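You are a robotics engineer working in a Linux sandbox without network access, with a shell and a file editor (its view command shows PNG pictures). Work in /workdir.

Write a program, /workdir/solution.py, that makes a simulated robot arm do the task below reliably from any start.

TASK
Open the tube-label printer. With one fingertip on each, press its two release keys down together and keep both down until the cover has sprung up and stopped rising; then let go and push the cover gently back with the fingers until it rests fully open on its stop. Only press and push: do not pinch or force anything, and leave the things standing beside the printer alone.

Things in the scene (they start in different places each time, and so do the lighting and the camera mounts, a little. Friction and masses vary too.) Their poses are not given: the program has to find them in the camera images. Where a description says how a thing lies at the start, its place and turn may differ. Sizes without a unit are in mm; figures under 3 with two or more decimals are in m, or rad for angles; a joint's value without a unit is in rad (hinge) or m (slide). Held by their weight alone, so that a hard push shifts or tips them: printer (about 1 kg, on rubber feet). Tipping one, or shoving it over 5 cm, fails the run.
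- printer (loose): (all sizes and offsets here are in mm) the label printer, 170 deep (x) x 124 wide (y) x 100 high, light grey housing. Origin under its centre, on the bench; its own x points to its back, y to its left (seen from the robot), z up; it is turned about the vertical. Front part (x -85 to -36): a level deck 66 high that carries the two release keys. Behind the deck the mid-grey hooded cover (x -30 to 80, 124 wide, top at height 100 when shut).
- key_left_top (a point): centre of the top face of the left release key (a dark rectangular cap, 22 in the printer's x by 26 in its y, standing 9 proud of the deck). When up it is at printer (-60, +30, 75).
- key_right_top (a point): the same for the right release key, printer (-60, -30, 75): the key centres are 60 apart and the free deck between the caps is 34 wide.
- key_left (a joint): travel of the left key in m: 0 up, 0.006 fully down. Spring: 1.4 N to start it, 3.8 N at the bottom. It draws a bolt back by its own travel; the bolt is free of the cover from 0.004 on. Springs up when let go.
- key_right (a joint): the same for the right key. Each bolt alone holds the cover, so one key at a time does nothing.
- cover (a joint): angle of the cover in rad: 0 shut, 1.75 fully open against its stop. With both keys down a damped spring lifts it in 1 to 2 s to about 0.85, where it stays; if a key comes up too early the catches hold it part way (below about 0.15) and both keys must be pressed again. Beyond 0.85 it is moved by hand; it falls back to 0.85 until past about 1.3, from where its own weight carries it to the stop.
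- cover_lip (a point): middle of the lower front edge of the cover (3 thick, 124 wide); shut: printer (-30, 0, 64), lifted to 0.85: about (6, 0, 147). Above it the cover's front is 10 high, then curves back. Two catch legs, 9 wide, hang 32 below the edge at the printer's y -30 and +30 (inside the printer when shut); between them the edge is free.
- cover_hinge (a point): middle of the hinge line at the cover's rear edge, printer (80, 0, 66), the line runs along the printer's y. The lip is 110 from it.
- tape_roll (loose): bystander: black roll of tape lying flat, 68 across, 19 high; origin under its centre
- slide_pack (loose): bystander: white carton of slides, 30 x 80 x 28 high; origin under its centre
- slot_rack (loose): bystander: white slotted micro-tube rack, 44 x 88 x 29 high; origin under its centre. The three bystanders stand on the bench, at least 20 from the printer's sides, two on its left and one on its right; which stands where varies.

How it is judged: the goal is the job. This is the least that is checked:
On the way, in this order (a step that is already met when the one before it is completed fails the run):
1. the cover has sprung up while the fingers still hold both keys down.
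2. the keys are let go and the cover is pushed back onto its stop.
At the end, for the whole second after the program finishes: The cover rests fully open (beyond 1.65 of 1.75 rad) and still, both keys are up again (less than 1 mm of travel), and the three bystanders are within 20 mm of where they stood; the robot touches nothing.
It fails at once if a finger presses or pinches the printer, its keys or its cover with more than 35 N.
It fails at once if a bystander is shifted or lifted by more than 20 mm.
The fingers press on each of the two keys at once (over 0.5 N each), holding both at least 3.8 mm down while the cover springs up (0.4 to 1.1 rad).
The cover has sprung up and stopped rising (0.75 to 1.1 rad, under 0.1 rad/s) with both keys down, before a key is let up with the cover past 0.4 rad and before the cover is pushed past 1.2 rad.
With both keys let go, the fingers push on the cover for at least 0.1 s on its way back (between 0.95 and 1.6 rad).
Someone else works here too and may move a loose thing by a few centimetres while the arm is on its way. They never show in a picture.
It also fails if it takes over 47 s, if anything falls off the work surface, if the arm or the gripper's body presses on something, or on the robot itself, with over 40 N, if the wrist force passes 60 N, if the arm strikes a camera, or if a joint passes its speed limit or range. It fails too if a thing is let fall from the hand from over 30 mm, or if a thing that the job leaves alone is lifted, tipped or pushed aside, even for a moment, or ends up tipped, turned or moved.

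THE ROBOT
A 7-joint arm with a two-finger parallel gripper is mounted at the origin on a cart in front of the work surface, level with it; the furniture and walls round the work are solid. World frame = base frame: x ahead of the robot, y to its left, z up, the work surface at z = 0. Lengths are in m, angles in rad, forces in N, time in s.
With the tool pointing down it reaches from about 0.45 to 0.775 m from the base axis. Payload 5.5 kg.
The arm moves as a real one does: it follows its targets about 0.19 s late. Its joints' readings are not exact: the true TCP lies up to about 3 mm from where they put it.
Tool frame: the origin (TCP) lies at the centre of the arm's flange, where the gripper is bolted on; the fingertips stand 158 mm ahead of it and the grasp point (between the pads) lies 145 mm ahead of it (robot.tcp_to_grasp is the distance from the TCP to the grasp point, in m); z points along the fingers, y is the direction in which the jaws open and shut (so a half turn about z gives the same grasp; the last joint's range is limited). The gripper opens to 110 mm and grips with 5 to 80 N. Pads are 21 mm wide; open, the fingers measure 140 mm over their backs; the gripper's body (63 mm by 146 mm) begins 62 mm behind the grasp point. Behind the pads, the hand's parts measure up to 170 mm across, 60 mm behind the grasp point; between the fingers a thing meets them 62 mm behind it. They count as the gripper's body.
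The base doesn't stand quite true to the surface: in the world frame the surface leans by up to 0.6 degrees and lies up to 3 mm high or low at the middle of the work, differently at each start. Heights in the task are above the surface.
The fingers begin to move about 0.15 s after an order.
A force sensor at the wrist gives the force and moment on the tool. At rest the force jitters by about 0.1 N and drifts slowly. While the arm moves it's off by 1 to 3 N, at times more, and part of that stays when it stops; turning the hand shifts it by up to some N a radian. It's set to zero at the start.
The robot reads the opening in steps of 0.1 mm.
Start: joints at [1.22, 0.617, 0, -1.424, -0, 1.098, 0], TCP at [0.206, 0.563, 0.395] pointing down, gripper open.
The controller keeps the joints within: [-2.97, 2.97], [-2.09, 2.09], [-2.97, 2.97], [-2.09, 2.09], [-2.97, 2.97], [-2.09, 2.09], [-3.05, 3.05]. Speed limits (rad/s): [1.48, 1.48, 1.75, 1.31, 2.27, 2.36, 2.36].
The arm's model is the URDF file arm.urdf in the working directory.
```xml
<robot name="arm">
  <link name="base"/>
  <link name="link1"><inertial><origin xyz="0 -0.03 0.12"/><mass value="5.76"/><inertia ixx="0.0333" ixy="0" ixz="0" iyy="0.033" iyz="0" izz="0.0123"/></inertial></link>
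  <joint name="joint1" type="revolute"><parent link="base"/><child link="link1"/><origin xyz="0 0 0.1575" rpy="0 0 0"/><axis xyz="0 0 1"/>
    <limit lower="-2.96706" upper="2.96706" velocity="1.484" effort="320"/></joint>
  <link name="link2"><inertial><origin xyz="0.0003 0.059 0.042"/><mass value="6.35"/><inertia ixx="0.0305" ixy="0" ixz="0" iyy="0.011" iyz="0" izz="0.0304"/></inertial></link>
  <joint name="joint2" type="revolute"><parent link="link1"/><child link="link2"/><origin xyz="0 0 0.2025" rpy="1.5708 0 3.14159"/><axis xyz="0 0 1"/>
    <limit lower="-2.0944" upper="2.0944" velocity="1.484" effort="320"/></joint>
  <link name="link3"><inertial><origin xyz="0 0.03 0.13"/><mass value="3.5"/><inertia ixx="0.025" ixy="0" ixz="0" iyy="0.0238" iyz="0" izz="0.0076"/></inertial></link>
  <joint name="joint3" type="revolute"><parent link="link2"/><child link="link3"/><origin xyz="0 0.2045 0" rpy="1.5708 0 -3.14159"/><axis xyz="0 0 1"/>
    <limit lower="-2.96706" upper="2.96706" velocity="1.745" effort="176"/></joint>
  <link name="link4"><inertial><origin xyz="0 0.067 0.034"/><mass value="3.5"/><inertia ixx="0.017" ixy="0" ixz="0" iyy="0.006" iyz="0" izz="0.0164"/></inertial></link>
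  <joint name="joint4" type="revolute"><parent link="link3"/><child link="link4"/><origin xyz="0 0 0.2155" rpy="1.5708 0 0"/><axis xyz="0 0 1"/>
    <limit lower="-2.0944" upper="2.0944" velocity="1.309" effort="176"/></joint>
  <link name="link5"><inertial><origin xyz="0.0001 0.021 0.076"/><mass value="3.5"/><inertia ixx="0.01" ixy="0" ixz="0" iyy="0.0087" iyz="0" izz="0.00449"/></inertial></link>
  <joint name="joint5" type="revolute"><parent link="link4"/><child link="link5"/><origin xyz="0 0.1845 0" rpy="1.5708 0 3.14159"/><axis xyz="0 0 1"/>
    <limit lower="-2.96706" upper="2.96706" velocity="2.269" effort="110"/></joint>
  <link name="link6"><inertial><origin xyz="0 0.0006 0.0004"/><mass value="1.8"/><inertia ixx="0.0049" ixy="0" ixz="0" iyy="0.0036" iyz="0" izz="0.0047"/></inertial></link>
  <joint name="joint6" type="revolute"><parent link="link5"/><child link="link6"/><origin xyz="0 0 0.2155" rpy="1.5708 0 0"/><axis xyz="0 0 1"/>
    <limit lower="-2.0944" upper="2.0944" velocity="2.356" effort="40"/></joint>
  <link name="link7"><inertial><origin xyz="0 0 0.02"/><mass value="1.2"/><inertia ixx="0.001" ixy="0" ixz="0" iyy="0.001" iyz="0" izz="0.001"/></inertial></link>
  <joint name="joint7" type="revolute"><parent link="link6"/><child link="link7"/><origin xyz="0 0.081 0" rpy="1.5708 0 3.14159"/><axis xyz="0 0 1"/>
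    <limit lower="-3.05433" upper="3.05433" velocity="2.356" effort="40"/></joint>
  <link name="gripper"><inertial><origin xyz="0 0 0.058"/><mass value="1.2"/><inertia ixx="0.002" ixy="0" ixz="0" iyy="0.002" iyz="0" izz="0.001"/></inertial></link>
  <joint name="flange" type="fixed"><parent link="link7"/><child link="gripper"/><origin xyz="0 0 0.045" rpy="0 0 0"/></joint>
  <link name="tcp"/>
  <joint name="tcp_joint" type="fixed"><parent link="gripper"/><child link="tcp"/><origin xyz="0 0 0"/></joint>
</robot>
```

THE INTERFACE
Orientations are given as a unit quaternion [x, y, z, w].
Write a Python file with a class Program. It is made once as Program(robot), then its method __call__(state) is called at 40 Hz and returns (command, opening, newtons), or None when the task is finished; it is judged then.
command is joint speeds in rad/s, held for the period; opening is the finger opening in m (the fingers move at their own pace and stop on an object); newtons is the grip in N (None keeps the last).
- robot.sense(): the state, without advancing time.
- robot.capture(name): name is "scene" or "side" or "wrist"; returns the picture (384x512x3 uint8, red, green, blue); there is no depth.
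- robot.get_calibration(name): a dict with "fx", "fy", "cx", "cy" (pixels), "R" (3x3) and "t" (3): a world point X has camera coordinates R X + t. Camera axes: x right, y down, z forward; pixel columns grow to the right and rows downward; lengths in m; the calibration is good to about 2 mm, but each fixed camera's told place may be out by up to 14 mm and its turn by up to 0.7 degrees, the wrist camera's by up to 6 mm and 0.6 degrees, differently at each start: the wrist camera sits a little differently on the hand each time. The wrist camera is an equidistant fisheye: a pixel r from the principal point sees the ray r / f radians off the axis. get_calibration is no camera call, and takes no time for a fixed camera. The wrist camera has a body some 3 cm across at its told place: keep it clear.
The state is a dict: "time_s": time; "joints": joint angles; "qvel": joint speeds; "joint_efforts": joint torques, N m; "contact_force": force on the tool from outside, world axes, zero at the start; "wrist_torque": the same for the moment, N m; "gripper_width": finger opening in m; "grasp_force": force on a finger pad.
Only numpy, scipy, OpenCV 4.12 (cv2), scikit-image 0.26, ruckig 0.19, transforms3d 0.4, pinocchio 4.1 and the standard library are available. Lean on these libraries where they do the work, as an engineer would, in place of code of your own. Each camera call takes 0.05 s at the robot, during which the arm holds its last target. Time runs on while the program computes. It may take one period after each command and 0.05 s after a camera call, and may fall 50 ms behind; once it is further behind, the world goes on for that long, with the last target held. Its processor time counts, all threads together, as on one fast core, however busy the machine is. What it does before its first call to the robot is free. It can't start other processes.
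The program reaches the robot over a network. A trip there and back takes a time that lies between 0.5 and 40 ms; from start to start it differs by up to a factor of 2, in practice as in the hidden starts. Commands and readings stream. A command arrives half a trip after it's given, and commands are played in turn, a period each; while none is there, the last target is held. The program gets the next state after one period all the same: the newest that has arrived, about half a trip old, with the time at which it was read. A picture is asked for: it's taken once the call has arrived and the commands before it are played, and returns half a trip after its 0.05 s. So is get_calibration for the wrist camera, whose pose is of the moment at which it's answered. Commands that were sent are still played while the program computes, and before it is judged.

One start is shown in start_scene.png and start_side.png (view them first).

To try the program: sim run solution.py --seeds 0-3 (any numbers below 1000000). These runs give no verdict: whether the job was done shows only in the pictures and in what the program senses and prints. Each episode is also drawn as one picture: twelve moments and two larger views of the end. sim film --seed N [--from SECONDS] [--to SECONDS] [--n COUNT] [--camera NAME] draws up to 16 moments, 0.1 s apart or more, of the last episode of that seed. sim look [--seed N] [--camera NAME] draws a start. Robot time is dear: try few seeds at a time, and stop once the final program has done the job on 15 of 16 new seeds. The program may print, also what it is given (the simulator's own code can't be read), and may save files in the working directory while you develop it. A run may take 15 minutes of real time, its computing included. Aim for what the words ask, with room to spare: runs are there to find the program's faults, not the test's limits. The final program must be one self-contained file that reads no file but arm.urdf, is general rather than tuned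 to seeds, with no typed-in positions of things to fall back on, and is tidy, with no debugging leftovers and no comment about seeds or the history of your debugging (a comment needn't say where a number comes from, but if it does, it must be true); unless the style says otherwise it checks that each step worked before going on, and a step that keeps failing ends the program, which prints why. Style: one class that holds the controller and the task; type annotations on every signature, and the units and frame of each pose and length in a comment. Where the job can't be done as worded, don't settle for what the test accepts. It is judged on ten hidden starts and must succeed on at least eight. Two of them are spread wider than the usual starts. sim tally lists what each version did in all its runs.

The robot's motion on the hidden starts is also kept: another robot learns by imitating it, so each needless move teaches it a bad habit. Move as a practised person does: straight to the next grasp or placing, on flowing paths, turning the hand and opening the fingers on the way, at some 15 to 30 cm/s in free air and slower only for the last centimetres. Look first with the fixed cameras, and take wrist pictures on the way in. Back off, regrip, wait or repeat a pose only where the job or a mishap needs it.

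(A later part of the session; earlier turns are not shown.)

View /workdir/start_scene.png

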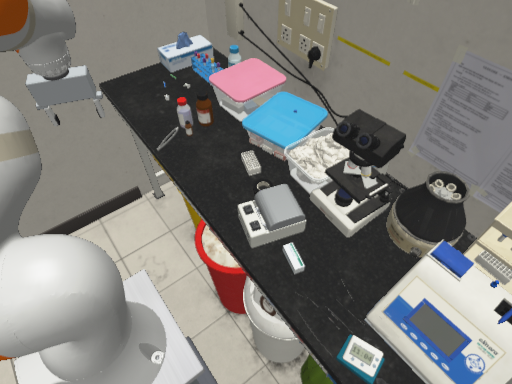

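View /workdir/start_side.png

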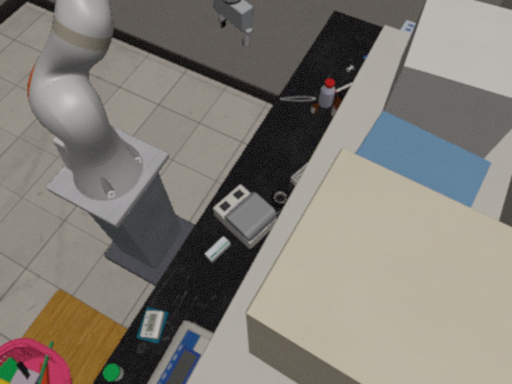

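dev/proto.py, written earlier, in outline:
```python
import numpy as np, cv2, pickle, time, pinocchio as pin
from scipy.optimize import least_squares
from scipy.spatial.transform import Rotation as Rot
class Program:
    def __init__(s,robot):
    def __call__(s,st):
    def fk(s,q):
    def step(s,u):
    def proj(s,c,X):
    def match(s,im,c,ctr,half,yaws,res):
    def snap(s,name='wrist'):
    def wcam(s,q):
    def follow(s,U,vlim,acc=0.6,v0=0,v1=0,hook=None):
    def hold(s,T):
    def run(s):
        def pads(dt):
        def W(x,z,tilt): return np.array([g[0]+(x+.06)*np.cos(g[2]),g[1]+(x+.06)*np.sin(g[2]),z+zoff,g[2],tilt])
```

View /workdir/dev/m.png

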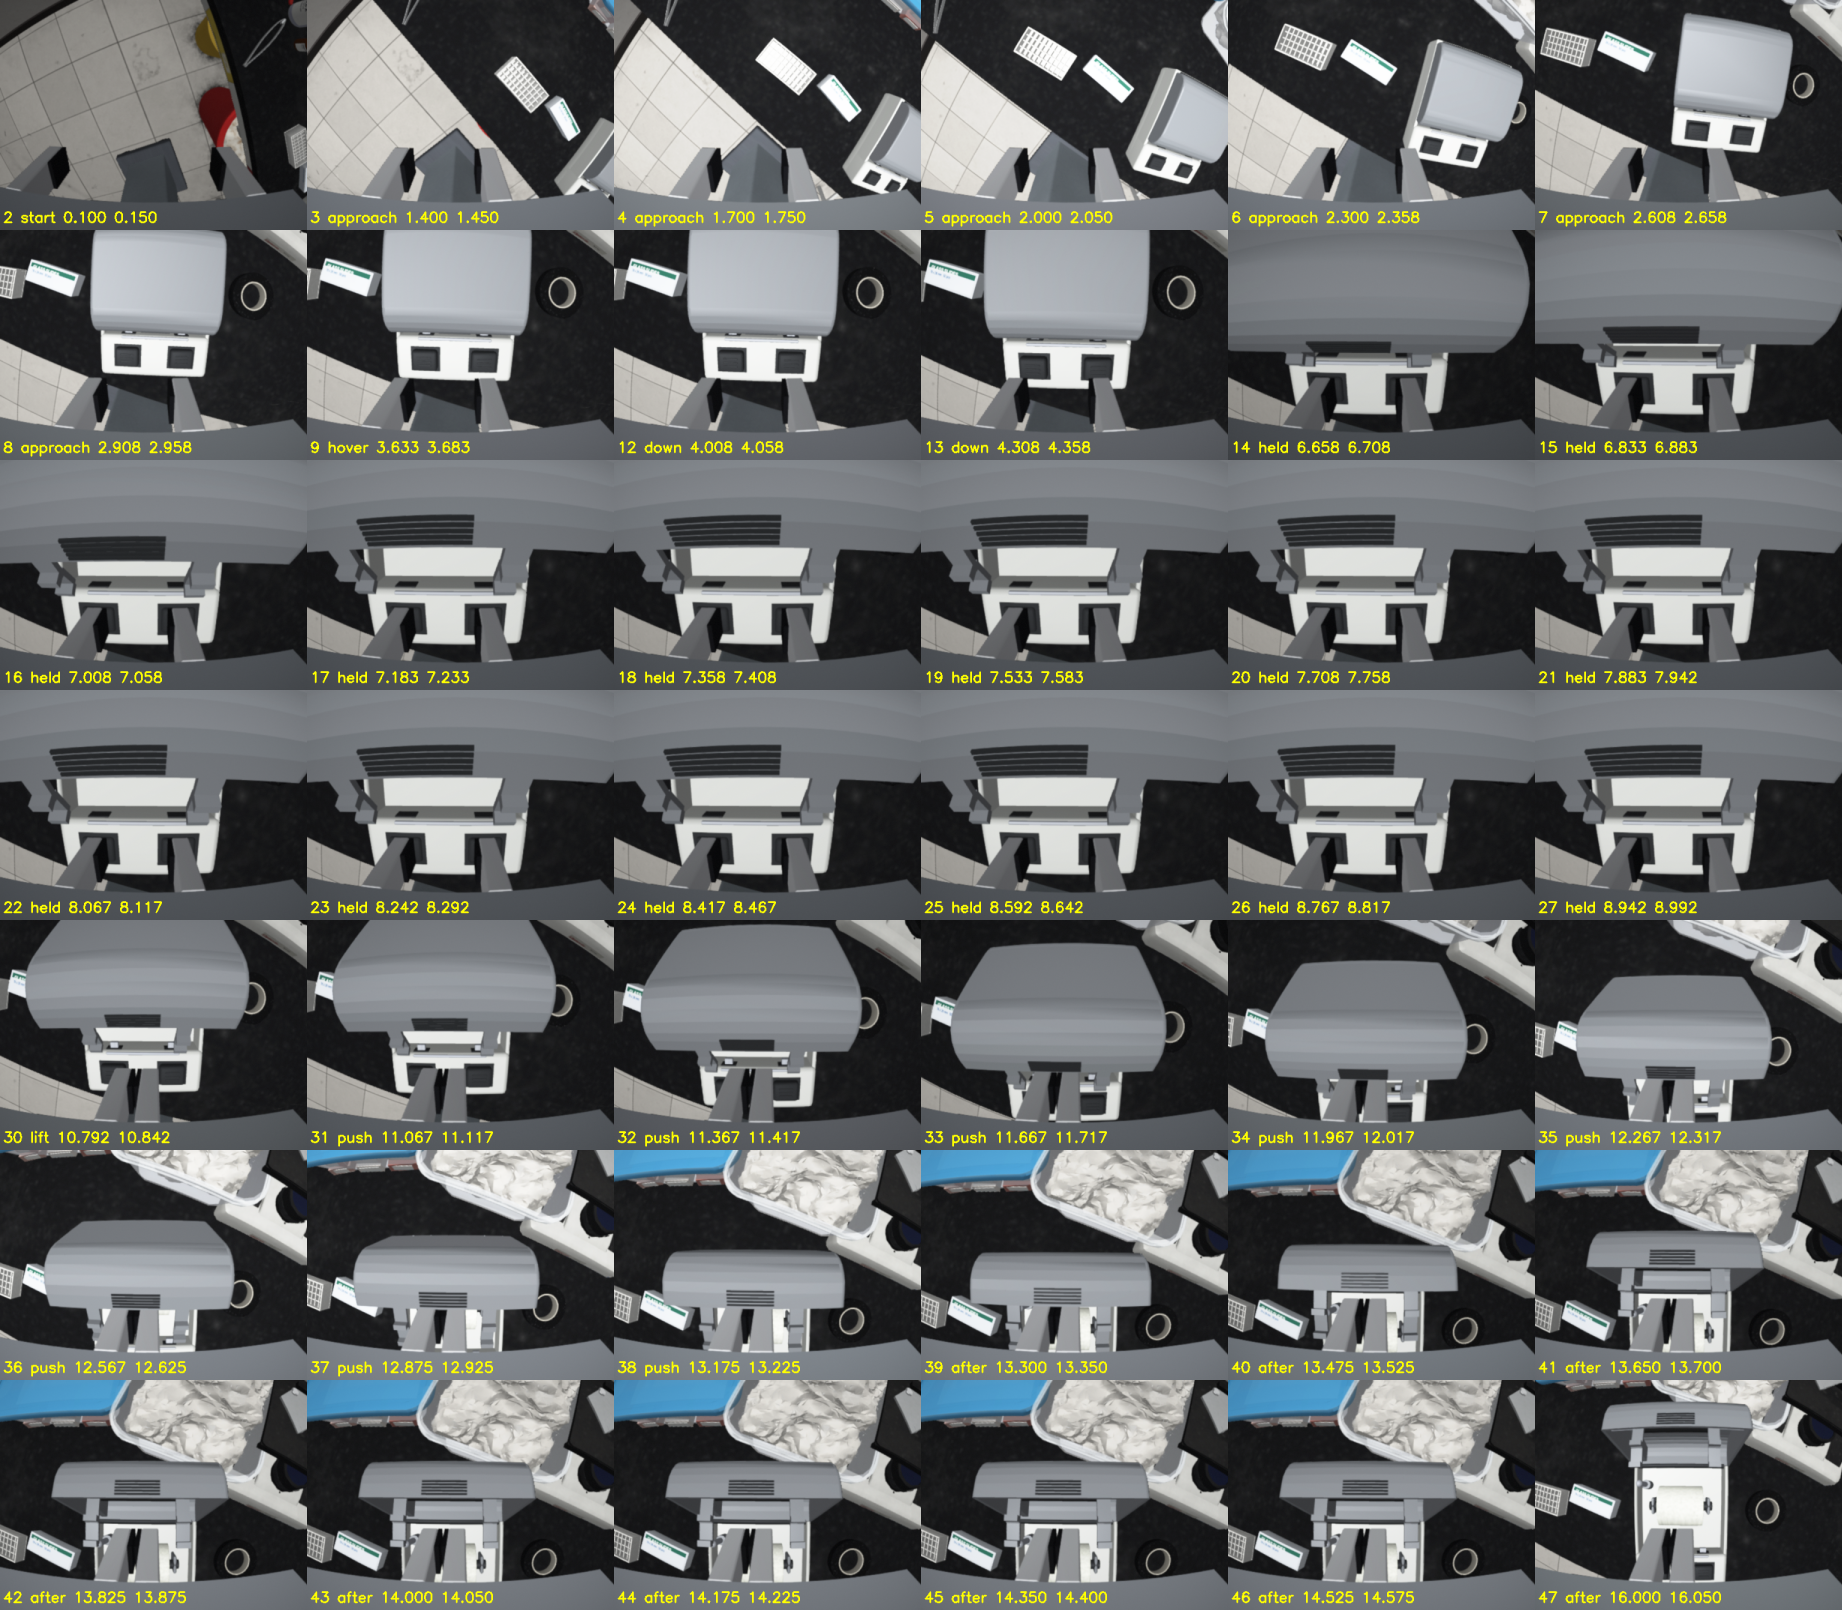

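```bash
cd /workdir; cat > dev/an2.py <<'E'
import pickle,cv2,numpy as np,glob,sys
sys.path.insert(0,'dev'); from proto import Program
from scipy.interpolate import CubicHermiteSpline as H
d=pickle.load(open(sorted(glob.glob('dev/proto_*.pkl'))[-1],'rb'))
s=Program(None); s.he=d['he2']; g=d['g']; print(g)
S={st['time_s']:st for st,_,_ in d['log']}
for p in d['pics']: S[p[2]['time_s']]=p[2]; S[p[3]['time_s']]=p[3]
ts=sorted(S); ts=[t for i,t in enumerate(ts) if i==0 or t-ts[i-1]>1e-4]
Q=H(ts,[S[t]['joints'] for t in ts],[S[t]['qvel'] for t in ts])
for j in (4,5,6,7,8,9,12,13,14):
    n,im,a,b,ph,i=d['pics'][j]
    for dt in(-.1,-.075,-.05,-.025,0):
        c=s.wcam(Q(b['time_s']+dt)); sc,e=s.match(im,c,g,.04,g[2]+np.radians(np.arange(-6,7,2)),.002); sc2,e=s.match(im,c,e,.003,e[2]+np.radians(np.arange(-2,2.1,.5)),.0005)
        print(j,dt,round(sc,2),round(sc2,2),((e-g)*[1e3,1e3,57.3]).round(1))
out=[]
def W(P):
    x=P[...,0]+.06; return np.stack([g[0]+x*np.cos(g[2])-P[...,1]*np.sin(g[2]),g[1]+x*np.sin(g[2])+P[...,1]*np.cos(g[2]),P[...,2]+.0036],-1)
for j,th in((22,.85),(30,.85),(44,1.75),(47,1.75)):
    n,im,a,b,ph,i=d['pics'][j]
    Y,Hh=np.meshgrid(np.arange(.07,-.07,-.0002),np.arange(.03,-.04,-.0002)); Z=Hh-.002
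    P=np.stack([.08-.11*np.cos(th)+Z*np.sin(th),Y,.066+.11*np.sin(th)+Z*np.cos(th)],-1)
    r=cv2.remap(im,s.proj(s.wcam(b['joints']),W(P)),None,cv2.INTER_LINEAR)[...,::-1].copy()
    for k in range(0,700,50): cv2.line(r,(k,140),(k,160),(0,255,0)); cv2.line(r,(340,k),(360,k),(0,255,0))
    out.append(r)
cv2.imwrite('dev/m.png',np.vstack([np.hstack(out[:2]),np.hstack(out[2:])]))
cv2.imwrite('dev/w.png',np.vstack([np.hstack([cv2.resize(d['pics'][j][1][...,::-1],None,fx=1.7,fy=1.7,interpolation=cv2.INTER_CUBIC) for j in r]) for r in((7,13),(22,47))]))
E
python dev/an2.py
```

View /workdir/dev/m.png

View /workdir/dev/w.png

```text
[0.4716 0.0922 0.3229]
4 -0.1 0.87 0.85 [-2.7 12.9  1. ]
4 -0.075 0.87 0.85 [-2.1  7.7  0.5]
4 -0.05 0.86 0.86 [-1.7  2.1  0. ]
4 -0.025 0.87 0.86 [-1.3 -4.1 -0.5]
4 0 0.86 0.86 [-1.  -9.8 -1. ]
5 -0.1 0.94 0.92 [-2.1 12.5  1. ]
5 -0.075 0.93 0.92 [-1.8  6.8  0.5]
5 -0.05 0.94 0.92 [-1.   1.3 -0.5]
5 -0.025 0.95 0.93 [-1.1 -4.6 -1. ]
5 0 0.95 0.93 [ -0.7 -10.1  -1.5]
6 -0.1 0.95 0.92 [-1.3 10.1  0.5]
6 -0.075 0.94 0.93 [-1.   4.4  0. ]
6 -0.05 0.94 0.93 [-0.6 -1.3 -0.5]
6 -0.025 0.95 0.93 [-0.1 -6.8 -1. ]
6 0 0.95 0.94 [  0.1 -12.5  -2. ]
7 -0.1 0.95 0.92 [-1.4 10.6  1. ]
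7 -0.075 0.95 0.93 [-0.8  5.5  0.5]
7 -0.05 0.96 0.94 [-0.2  0.5 -0.5]
7 -0.025 0.95 0.94 [ 0.5 -4.6 -1. ]
7 0 0.95 0.95 [ 0.6 -9.2 -1.5]
8 -0.1 0.94 0.9 [-1.6  3.2  0.5]
8 -0.075 0.95 0.92 [-1.   1.3  0. ]
8 -0.05 0.96 0.93 [0. 0. 0.]
8 -0.025 0.96 0.94 [ 1.  -1.3 -0.5]
8 0 0.95 0.94 [ 1.7 -2.1 -0.5]
9 -0.1 0.95 0.93 [0. 0. 0.]
9 -0.075 0.95 0.93 [0. 0. 0.]
9 -0.05 0.95 0.93 [0. 0. 0.]
9 -0.025 0.95 0.93 [0. 0. 0.]
9 0 0.95 0.93 [0. 0. 0.]
12 -0.1 0.95 0.91 [0.  0.  0.5]
12 -0.075 0.95 0.92 [0.  0.  0.5]
12 -0.05 0.95 0.92 [0.5 0.2 0.5]
12 -0.025 0.94 0.93 [ 1.1 -0.1  0.5]
12 0 0.94 0.93 [1.6 0.  0. ]
13 -0.1 0.85 0.83 [0. 0. 0.]
13 -0.075 0.86 0.84 [ 0.6 -0.3  0. ]
13 -0.05 0.86 0.84 [ 1.1 -0.2  0. ]
13 -0.025 0.85 0.85 [2.1 0.2 0. ]
13 0 0.84 0.85 [ 2.7 -0.2  0. ]
14 -0.1 0.73 0.73 [ 1.7 -0.5  0. ]
14 -0.075 0.73 0.73 [ 1.7 -0.5  0. ]
14 -0.05 0.73 0.73 [ 1.7 -0.5  0. ]
14 -0.025 0.73 0.73 [ 1.7 -0.5  0. ]
14 0 0.73 0.73 [ 2.2 -0.3  0. ]
```

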